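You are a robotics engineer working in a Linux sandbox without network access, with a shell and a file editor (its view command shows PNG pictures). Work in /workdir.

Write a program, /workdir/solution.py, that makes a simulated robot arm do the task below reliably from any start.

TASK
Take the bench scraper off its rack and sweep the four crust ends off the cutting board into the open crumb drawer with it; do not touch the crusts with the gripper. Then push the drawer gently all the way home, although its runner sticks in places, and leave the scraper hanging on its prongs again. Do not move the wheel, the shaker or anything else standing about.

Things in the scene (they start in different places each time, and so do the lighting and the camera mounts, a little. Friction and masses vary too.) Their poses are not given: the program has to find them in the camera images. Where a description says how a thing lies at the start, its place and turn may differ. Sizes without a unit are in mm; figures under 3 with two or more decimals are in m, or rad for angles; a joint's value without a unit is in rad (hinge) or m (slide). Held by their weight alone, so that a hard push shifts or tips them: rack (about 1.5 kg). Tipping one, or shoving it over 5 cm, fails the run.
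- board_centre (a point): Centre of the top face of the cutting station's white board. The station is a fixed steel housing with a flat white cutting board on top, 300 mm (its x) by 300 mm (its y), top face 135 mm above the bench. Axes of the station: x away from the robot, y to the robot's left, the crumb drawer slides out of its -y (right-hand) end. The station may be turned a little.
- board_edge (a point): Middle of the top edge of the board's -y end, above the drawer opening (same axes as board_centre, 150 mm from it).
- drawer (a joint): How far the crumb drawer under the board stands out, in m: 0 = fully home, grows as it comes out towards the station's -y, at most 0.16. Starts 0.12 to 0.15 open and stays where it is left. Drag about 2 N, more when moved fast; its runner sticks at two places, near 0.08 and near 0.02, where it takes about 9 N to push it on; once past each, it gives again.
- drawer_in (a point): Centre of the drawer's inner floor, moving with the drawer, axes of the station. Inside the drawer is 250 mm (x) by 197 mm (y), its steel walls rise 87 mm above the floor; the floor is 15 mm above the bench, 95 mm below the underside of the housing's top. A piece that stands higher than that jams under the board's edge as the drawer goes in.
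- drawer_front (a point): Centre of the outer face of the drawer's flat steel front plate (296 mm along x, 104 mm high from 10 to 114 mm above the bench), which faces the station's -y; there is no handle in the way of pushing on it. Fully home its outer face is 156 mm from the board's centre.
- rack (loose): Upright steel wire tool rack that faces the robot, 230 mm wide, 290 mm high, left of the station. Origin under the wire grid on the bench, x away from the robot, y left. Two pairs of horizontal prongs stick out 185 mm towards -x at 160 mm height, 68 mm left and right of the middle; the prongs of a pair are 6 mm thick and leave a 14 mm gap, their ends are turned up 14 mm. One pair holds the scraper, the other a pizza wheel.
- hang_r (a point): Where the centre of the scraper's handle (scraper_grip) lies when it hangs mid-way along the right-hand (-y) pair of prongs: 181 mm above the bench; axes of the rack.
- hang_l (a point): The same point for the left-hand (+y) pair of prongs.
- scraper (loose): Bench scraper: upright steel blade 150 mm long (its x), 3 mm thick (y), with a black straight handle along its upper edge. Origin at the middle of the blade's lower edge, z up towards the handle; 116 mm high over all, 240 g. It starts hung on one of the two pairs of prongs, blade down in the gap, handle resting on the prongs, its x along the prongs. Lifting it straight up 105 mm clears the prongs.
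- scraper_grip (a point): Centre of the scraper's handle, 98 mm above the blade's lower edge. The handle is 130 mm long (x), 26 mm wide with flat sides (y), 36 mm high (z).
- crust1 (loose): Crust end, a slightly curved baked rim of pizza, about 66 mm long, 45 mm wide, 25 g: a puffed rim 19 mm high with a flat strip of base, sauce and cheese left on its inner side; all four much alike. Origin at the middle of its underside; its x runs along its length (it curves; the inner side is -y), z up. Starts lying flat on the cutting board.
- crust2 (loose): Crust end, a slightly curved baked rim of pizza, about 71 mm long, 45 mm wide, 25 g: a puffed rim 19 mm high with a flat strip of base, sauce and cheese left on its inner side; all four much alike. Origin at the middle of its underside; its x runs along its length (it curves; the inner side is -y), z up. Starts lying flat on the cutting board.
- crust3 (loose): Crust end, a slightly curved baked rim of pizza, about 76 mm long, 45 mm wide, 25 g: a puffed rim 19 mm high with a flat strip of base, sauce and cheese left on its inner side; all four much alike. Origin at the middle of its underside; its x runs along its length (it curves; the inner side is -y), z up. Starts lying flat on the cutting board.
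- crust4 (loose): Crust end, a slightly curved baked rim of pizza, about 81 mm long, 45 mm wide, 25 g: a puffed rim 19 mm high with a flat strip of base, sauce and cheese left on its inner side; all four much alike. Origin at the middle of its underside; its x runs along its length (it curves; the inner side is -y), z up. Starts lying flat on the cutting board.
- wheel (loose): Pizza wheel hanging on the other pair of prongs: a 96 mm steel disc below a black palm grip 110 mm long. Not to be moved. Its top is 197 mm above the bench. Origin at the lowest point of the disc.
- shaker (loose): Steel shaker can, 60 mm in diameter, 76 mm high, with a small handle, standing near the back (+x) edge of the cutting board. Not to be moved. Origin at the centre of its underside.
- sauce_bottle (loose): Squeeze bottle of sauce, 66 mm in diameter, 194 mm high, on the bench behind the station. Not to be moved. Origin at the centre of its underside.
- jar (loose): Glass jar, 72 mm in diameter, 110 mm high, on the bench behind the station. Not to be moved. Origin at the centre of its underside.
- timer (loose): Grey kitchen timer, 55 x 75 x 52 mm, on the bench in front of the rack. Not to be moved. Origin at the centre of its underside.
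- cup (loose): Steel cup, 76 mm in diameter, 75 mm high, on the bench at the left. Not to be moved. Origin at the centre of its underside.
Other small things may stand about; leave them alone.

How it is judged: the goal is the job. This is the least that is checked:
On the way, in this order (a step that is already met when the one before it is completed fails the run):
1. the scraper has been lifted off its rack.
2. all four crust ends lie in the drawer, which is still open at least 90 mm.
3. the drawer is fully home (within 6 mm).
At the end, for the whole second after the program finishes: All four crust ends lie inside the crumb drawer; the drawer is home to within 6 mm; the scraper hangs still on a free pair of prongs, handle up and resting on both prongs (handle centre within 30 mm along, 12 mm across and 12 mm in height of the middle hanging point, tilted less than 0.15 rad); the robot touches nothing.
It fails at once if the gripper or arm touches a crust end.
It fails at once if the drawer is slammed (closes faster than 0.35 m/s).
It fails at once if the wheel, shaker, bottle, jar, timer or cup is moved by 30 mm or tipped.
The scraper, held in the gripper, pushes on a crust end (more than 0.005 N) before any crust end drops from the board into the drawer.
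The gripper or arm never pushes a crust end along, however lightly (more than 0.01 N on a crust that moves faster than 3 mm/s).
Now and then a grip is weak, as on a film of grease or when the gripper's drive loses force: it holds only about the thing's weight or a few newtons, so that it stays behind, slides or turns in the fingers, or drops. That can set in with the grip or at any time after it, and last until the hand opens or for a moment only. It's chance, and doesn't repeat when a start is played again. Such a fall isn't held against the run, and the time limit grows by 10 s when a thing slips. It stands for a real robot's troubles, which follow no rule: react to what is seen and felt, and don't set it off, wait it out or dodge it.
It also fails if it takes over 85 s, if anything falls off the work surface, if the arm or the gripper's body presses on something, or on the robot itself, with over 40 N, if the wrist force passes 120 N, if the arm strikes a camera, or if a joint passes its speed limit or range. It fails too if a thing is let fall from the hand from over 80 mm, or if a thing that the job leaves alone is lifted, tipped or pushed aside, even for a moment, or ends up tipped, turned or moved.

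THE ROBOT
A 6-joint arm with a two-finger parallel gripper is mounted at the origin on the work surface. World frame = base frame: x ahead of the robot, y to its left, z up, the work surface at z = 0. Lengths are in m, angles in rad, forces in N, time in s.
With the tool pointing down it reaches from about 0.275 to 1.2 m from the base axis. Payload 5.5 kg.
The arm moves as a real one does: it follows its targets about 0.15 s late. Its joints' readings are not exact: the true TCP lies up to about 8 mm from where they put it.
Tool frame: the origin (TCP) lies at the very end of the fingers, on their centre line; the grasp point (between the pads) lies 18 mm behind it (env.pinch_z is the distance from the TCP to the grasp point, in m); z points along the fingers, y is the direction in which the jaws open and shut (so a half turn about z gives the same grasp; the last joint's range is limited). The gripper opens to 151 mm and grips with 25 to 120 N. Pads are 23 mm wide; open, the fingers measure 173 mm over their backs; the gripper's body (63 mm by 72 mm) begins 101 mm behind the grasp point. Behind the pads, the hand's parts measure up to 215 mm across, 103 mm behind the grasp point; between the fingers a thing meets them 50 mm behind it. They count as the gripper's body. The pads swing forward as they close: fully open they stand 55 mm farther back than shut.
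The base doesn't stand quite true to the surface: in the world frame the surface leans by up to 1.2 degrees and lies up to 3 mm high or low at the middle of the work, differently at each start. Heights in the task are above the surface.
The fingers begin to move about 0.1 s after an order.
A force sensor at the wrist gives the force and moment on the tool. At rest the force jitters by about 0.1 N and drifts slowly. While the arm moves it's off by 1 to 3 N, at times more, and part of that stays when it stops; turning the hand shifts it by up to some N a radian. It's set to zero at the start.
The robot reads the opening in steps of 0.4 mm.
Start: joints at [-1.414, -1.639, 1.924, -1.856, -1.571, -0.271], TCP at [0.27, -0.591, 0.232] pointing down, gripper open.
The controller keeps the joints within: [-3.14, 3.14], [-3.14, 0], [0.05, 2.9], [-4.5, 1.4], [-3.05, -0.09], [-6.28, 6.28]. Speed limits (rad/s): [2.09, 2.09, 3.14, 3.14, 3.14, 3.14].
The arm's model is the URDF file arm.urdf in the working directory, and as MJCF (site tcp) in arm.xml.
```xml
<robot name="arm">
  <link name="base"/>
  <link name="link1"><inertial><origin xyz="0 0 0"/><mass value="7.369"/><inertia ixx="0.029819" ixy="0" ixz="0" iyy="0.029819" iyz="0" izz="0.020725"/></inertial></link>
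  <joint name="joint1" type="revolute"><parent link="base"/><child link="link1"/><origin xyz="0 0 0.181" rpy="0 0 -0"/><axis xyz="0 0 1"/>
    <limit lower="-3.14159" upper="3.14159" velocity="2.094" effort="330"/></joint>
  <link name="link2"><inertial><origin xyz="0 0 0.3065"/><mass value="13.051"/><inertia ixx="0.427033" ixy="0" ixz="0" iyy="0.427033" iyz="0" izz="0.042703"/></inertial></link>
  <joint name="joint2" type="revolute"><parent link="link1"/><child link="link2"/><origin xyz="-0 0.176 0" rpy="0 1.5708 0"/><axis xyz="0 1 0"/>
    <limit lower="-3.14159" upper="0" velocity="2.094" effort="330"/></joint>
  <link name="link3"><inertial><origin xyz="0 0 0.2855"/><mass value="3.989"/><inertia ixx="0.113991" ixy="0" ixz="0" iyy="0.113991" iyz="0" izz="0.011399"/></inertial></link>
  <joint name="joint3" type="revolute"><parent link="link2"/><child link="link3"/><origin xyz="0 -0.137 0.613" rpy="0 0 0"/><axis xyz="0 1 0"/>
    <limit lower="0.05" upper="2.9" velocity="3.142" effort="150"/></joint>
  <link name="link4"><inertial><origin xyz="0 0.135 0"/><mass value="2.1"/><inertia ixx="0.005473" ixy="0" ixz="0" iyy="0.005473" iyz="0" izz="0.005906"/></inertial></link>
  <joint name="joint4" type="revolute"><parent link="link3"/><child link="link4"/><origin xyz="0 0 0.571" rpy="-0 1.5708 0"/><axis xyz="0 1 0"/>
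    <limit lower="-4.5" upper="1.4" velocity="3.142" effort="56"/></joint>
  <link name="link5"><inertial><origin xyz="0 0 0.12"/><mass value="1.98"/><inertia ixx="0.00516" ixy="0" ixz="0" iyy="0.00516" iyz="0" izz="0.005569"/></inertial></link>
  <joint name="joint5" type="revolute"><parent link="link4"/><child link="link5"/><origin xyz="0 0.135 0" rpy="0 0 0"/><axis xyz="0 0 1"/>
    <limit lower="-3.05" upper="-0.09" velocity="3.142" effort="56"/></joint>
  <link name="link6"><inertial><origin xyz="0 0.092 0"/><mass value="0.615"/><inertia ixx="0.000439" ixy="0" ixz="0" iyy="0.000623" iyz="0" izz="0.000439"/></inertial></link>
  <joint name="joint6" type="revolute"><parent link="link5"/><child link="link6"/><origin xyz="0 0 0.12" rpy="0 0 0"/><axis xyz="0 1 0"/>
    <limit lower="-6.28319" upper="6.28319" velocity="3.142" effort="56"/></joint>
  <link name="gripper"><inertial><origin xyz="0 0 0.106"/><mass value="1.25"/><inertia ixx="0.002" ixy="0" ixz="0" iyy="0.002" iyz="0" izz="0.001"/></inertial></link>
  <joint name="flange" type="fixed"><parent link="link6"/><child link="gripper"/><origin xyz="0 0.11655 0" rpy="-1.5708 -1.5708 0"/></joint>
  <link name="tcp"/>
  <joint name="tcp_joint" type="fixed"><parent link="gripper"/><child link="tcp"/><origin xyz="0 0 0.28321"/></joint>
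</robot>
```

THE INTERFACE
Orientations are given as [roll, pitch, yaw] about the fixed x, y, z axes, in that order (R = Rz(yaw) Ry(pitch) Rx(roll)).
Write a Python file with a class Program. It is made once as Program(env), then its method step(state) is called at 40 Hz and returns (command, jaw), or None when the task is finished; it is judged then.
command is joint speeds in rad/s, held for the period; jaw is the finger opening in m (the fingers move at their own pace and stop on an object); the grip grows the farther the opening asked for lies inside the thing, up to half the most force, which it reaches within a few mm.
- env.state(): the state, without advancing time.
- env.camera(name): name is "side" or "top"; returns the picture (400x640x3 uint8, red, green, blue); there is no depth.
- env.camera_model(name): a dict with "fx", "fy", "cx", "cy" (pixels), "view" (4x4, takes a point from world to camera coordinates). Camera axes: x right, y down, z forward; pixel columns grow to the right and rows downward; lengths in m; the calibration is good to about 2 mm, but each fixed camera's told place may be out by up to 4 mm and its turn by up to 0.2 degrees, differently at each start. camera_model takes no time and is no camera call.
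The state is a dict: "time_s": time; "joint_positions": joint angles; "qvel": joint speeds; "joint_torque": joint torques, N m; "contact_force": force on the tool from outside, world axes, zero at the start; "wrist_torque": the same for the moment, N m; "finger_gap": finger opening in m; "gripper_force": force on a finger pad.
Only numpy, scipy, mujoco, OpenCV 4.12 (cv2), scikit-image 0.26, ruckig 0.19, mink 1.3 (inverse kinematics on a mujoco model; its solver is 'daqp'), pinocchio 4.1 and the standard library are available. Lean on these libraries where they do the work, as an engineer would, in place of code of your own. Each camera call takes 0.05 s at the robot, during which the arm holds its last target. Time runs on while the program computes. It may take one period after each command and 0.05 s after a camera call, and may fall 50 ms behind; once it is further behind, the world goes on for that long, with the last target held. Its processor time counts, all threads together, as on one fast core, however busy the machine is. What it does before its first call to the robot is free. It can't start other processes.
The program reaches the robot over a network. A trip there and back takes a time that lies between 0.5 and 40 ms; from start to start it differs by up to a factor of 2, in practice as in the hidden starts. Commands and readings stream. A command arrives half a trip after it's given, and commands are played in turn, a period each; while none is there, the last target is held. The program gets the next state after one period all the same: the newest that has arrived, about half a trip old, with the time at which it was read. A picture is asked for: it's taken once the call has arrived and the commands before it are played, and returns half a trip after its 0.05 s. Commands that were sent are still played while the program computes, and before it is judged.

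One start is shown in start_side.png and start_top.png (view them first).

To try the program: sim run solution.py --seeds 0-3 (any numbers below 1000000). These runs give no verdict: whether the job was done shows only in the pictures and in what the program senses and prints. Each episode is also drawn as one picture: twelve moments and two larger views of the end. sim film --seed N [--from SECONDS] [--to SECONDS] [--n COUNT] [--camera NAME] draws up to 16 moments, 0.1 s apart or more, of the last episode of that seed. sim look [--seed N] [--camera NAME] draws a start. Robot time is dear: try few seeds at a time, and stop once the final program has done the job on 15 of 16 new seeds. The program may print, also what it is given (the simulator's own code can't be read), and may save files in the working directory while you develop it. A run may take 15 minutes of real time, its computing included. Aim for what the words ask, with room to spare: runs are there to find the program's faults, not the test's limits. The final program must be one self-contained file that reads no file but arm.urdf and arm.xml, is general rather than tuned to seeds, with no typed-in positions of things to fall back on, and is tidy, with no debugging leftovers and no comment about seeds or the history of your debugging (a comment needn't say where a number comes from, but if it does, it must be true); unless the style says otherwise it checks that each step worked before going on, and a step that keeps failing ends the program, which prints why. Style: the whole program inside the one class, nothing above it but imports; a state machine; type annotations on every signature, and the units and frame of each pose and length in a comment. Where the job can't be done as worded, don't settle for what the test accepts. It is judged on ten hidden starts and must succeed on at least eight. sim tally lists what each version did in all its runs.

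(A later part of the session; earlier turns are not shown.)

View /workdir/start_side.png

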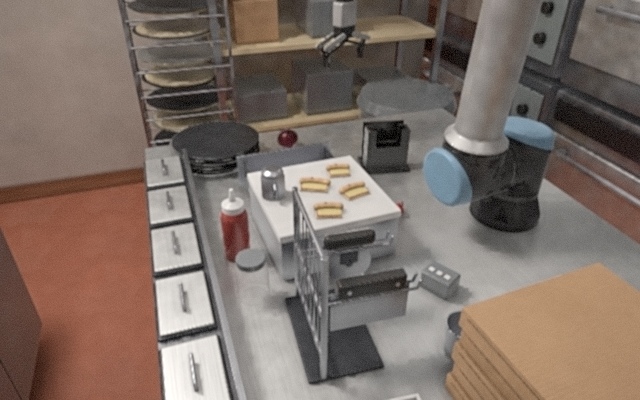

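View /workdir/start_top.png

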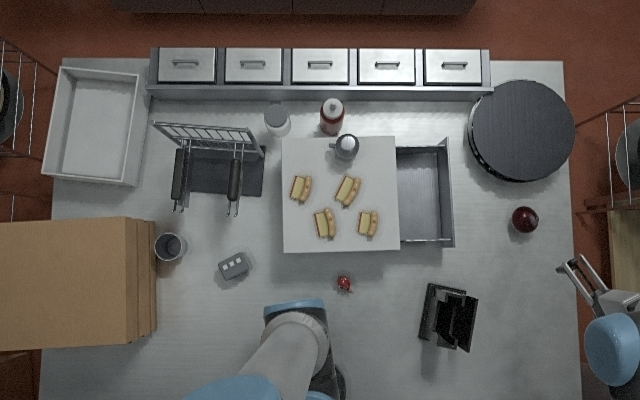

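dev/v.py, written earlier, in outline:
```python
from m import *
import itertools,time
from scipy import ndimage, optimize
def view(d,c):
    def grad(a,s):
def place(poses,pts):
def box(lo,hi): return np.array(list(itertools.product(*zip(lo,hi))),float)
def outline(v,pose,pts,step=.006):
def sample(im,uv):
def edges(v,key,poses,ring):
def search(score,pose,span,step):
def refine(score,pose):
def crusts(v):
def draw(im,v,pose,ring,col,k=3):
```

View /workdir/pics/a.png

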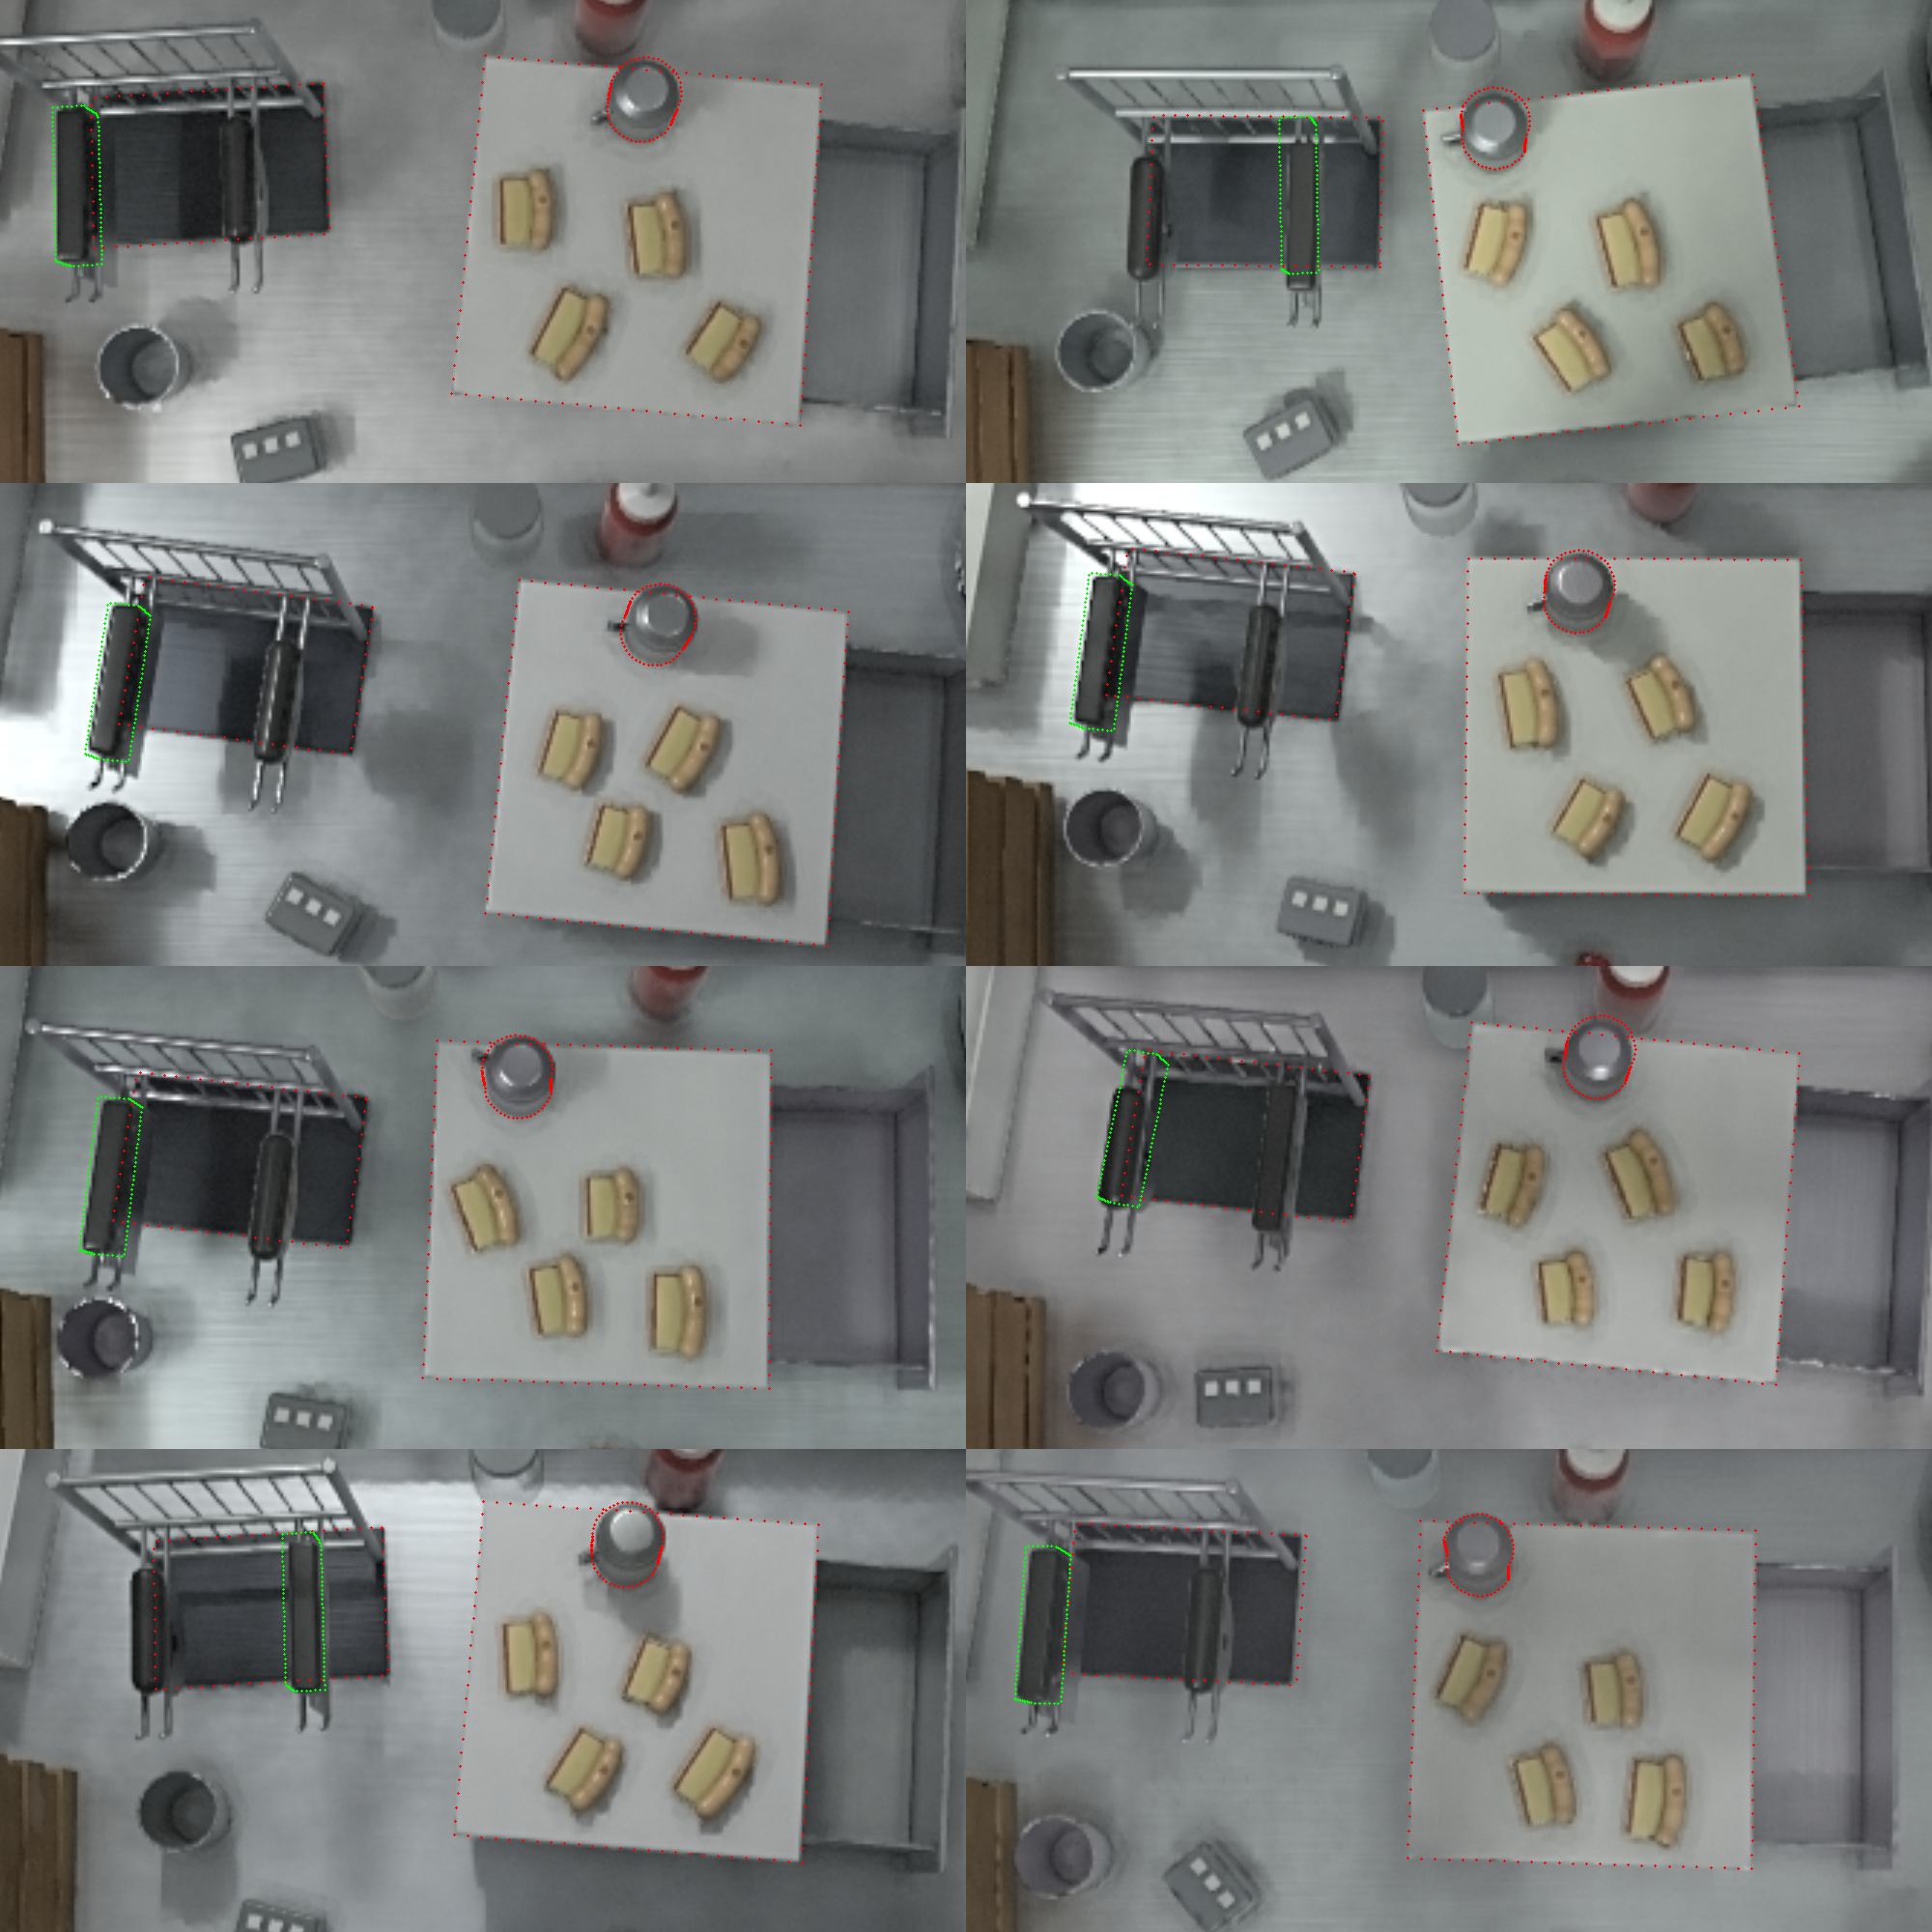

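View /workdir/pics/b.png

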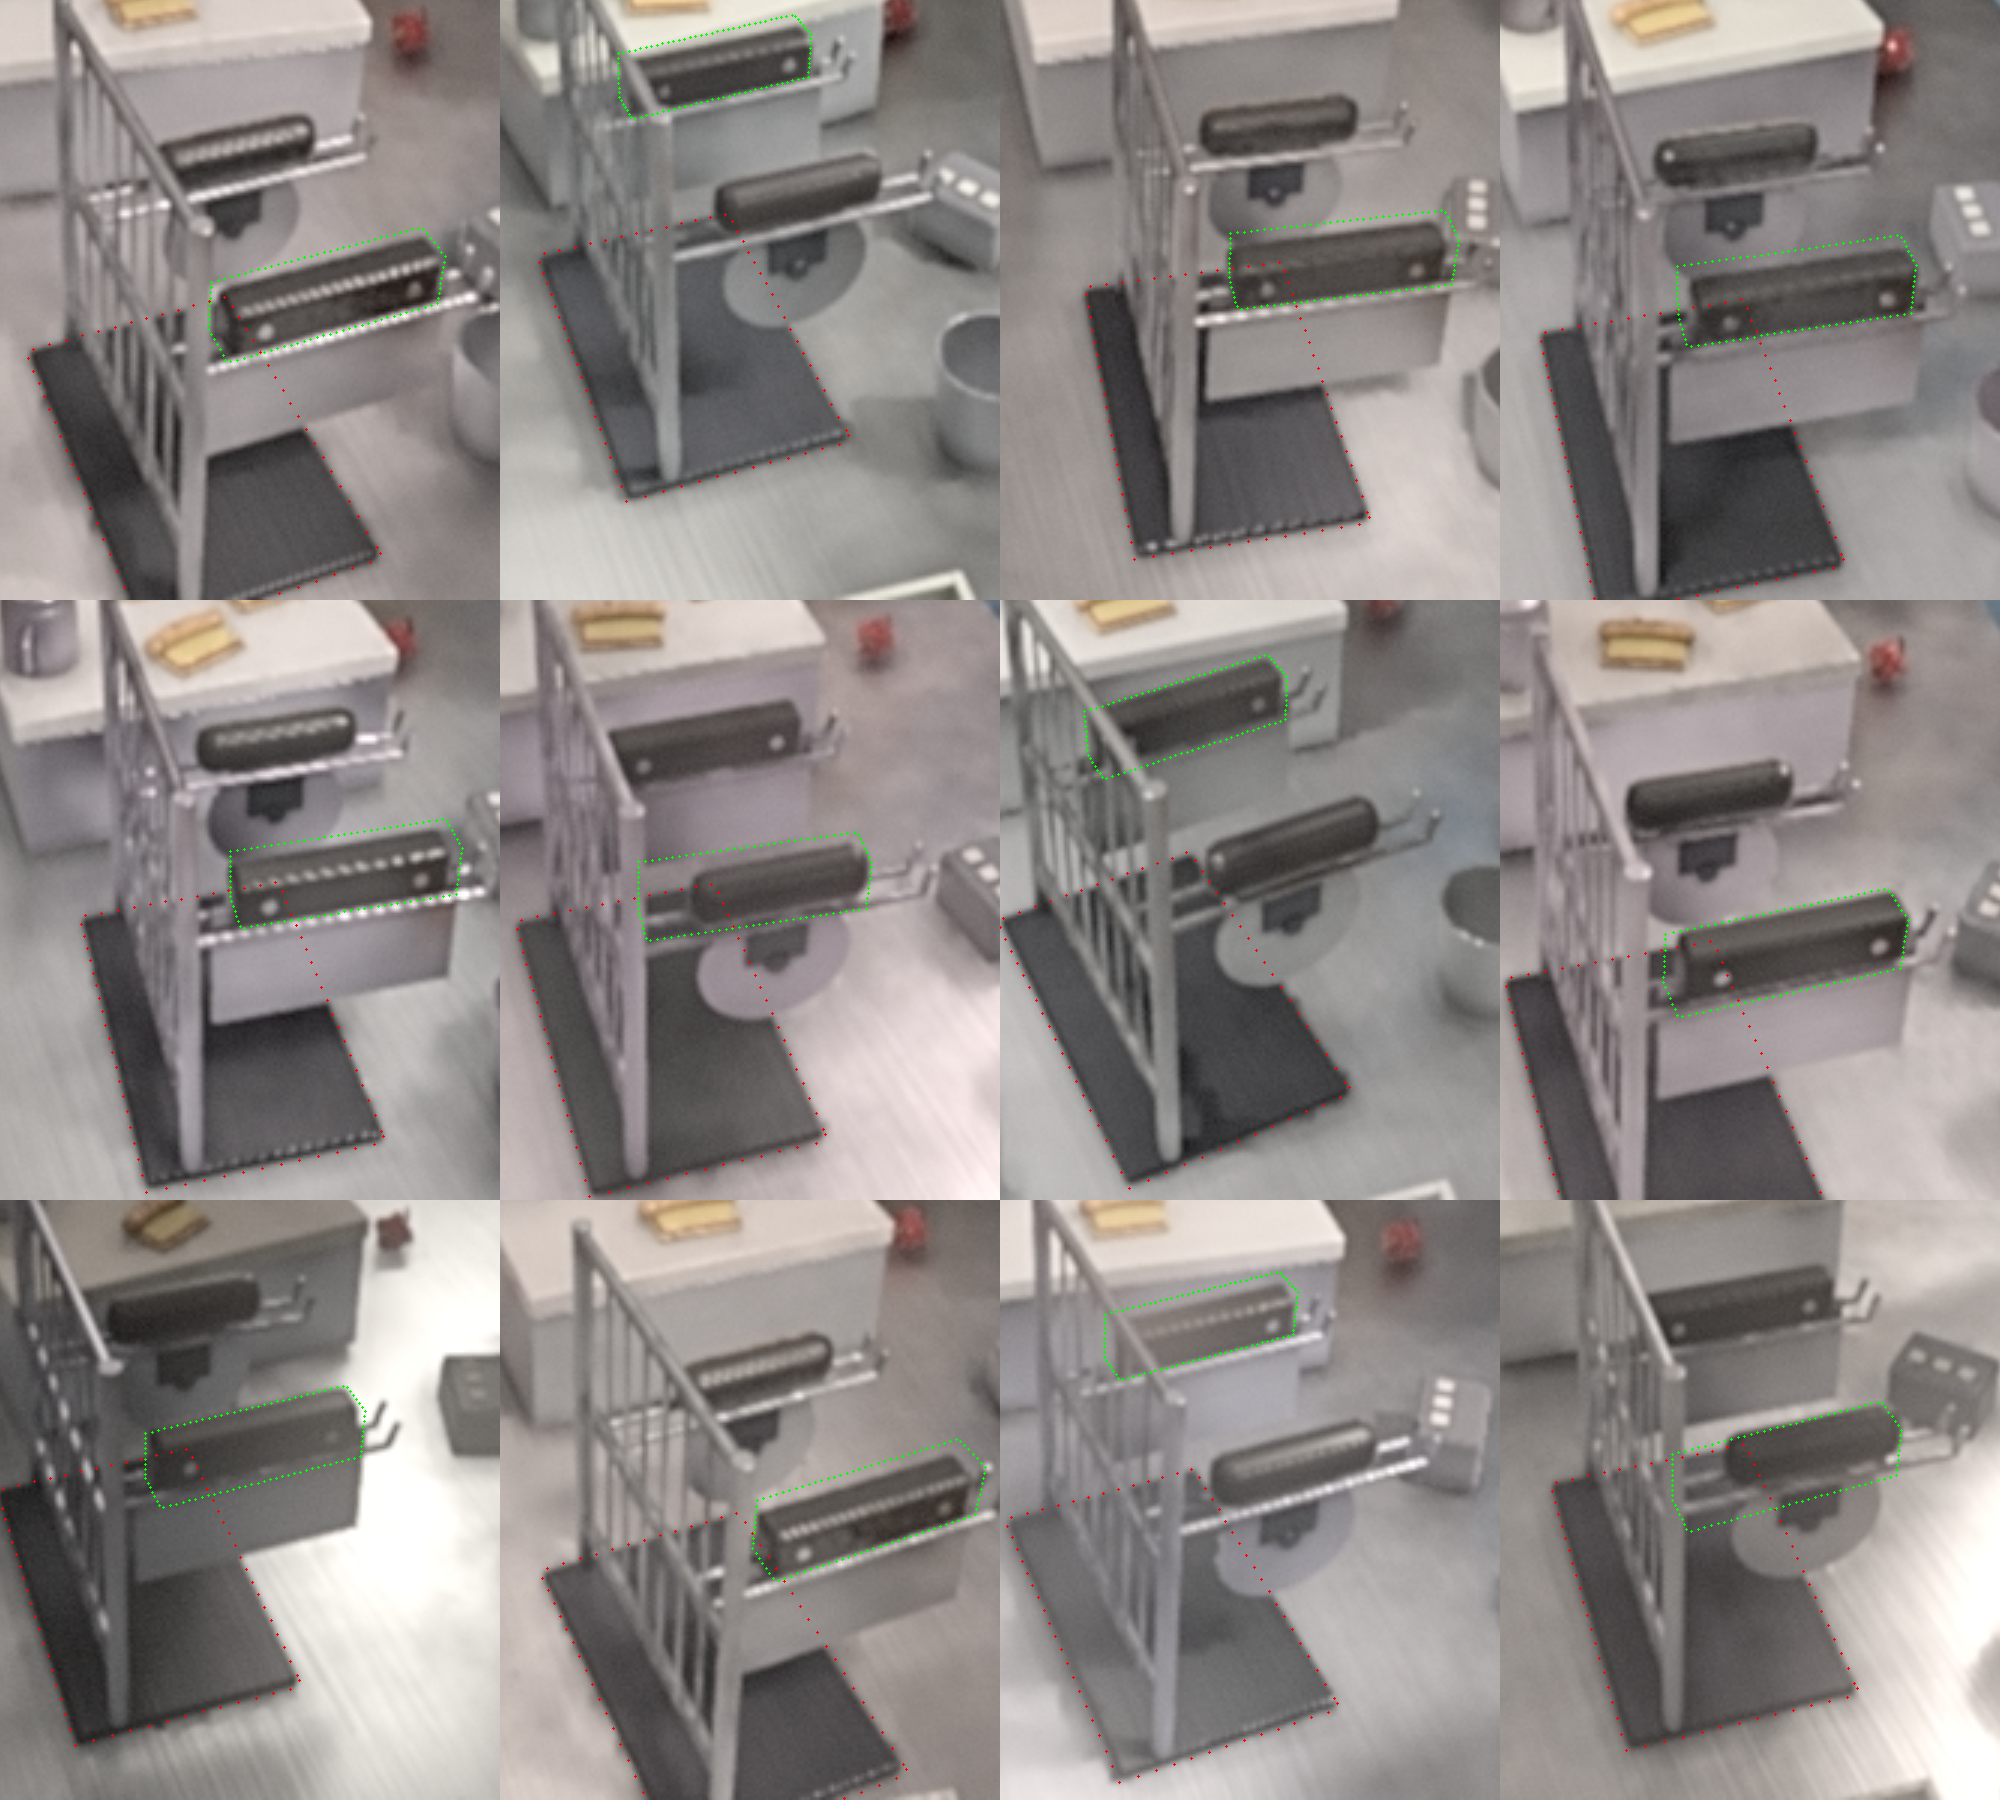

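```bash
cd /workdir/dev; cat > v2.py <<'E'
from v import *
truth=[1,0,1,1,1,0,0,1,1,1,0,0,0,0,0,0]
D=[]
for i in range(16):
    d=load(i); T=view(d,'top'); S=view(d,'side')
    pose=np.array([.66,.27,0,0]); ft=outline(T,pose,FOOT,.012); fs=outline(S,pose,FOOT,.012)
    pose,_=search(dark(T,'coarse',ft),pose,(.1,.1,0,.18),(.01,.01,1,.06))
    pose,_=search(dark(T,'coarse',ft),pose,(.012,.012,0,.06),(.004,.004,1,.02))
    rt,r1=refine(dark(T,'fine',ft),pose)
    pose,_=search(dark(S,'coarse',fs),rt,(.02,.02,0,.04),(.004,.004,1,.02))
    rs,r2=refine(dark(S,'fine',fs),pose)
    D.append((d,T,S,rt,rs))
pickle.dump(D,open('/tmp/D.pkl','wb'))
for hx,hy in itertools.product((.071,.073,.075,.077),(.111,.113,.115,.117)):
    F=box((-.045-hx,-hy,0),(-.045+hx,hy,.006))
    print(hx,hy,np.mean([[refine(dark(v,'fine',outline(v,r,F,.008),.5),r)[1] for v,r in((T,rt),(S,rs))] for d,T,S,rt,rs in D],0).round(3))
for hx,hy,hz in itertools.product((.061,.063,.065),(.009,.011,.013),(.014,.016,.018)):
    H=box((-hx,-hy,-hz),(hx,hy,hz)); o=[]
    for k,(d,T,S,rt,rs) in zip(truth,D):
        for v,r in((T,rt),(S,rs)):
            pose=np.r_[place(r,np.array([[-.097,(2*k-1)*.068,.181]]))[0,0],rt[3]]; h=outline(v,pose,H,.004)
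            o.append(search(dark(v,'fine',h,.5),pose,(.016,.01,0,0),(.001,.001,1,1))[1])
    print(hx,hy,hz,np.reshape(o,(-1,2)).mean(0).round(3))
# rectified side views of the prong planes
l=[]
for k,(d,T,S,rt,rs) in zip(truth,D):
  for kk in (k,1-k):
    x,z=np.meshgrid(np.arange(0,-.22,-.001),np.arange(.22,.05,-.001))
    P=place(rs,np.c_[x.ravel(),x.ravel()*0+(2*kk-1)*.068,z.ravel()])[0].reshape(*x.shape,3)
    im=sample(S['rgb'],proj(S,P)); l.append(np.clip(im*130/im.mean(),0,255).astype(np.uint8))
save('a',grid(l,8))
save('b',cv2.resize(np.hstack([np.mean(l[0::2],0),np.mean(l[1::2],0)]).astype(np.uint8),None,fx=4,fy=4))
E
python v2.py
```

View /workdir/pics/a.png

View /workdir/pics/b.png

```text
0.071 0.111 [0.423 0.344]
0.071 0.113 [0.418 0.368]
0.071 0.115 [0.444 0.369]
0.071 0.117 [0.46  0.349]
0.073 0.111 [0.497 0.406]
0.073 0.113 [0.492 0.43 ]
0.073 0.115 [0.52  0.431]
0.073 0.117 [0.534 0.409]
0.075 0.111 [0.521 0.425]
0.075 0.113 [0.516 0.449]
0.075 0.115 [0.544 0.445]
0.075 0.117 [0.558 0.424]
0.077 0.111 [0.49  0.379]
0.077 0.113 [0.485 0.403]
0.077 0.115 [0.512 0.398]
0.077 0.117 [0.527 0.374]
0.061 0.009 0.014 [0.41  0.462]
0.061 0.009 0.016 [0.436 0.544]
0.061 0.009 0.018 [0.457 0.515]
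0.061 0.011 0.014 [0.475 0.545]
0.061 0.011 0.016 [0.481 0.526]
0.061 0.011 0.018 [0.477 0.438]
0.061 0.013 0.014 [0.434 0.528]
0.061 0.013 0.016 [0.419 0.441]
0.061 0.013 0.018 [0.399 0.384]
0.063 0.009 0.014 [0.437 0.467]
0.063 0.009 0.016 [0.459 0.545]
0.063 0.009 0.018 [0.479 0.511]
0.063 0.011 0.014 [0.491 0.543]
0.063 0.011 0.016 [0.492 0.517]
0.063 0.011 0.018 [0.484 0.426]
0.063 0.013 0.014 [0.44  0.518]
0.063 0.013 0.016 [0.42  0.428]
0.063 0.013 0.018 [0.397 0.371]
0.065 0.009 0.014 [0.423 0.447]
0.065 0.009 0.016 [0.442 0.521]
0.065 0.009 0.018 [0.458 0.483]
0.065 0.011 0.014 [0.467 0.519]
0.065 0.011 0.016 [0.464 0.491]
0.065 0.011 0.018 [0.454 0.401]
0.065 0.013 0.014 [0.417 0.494]
0.065 0.013 0.016 [0.396 0.403]
0.065 0.013 0.018 [0.372 0.347]
```

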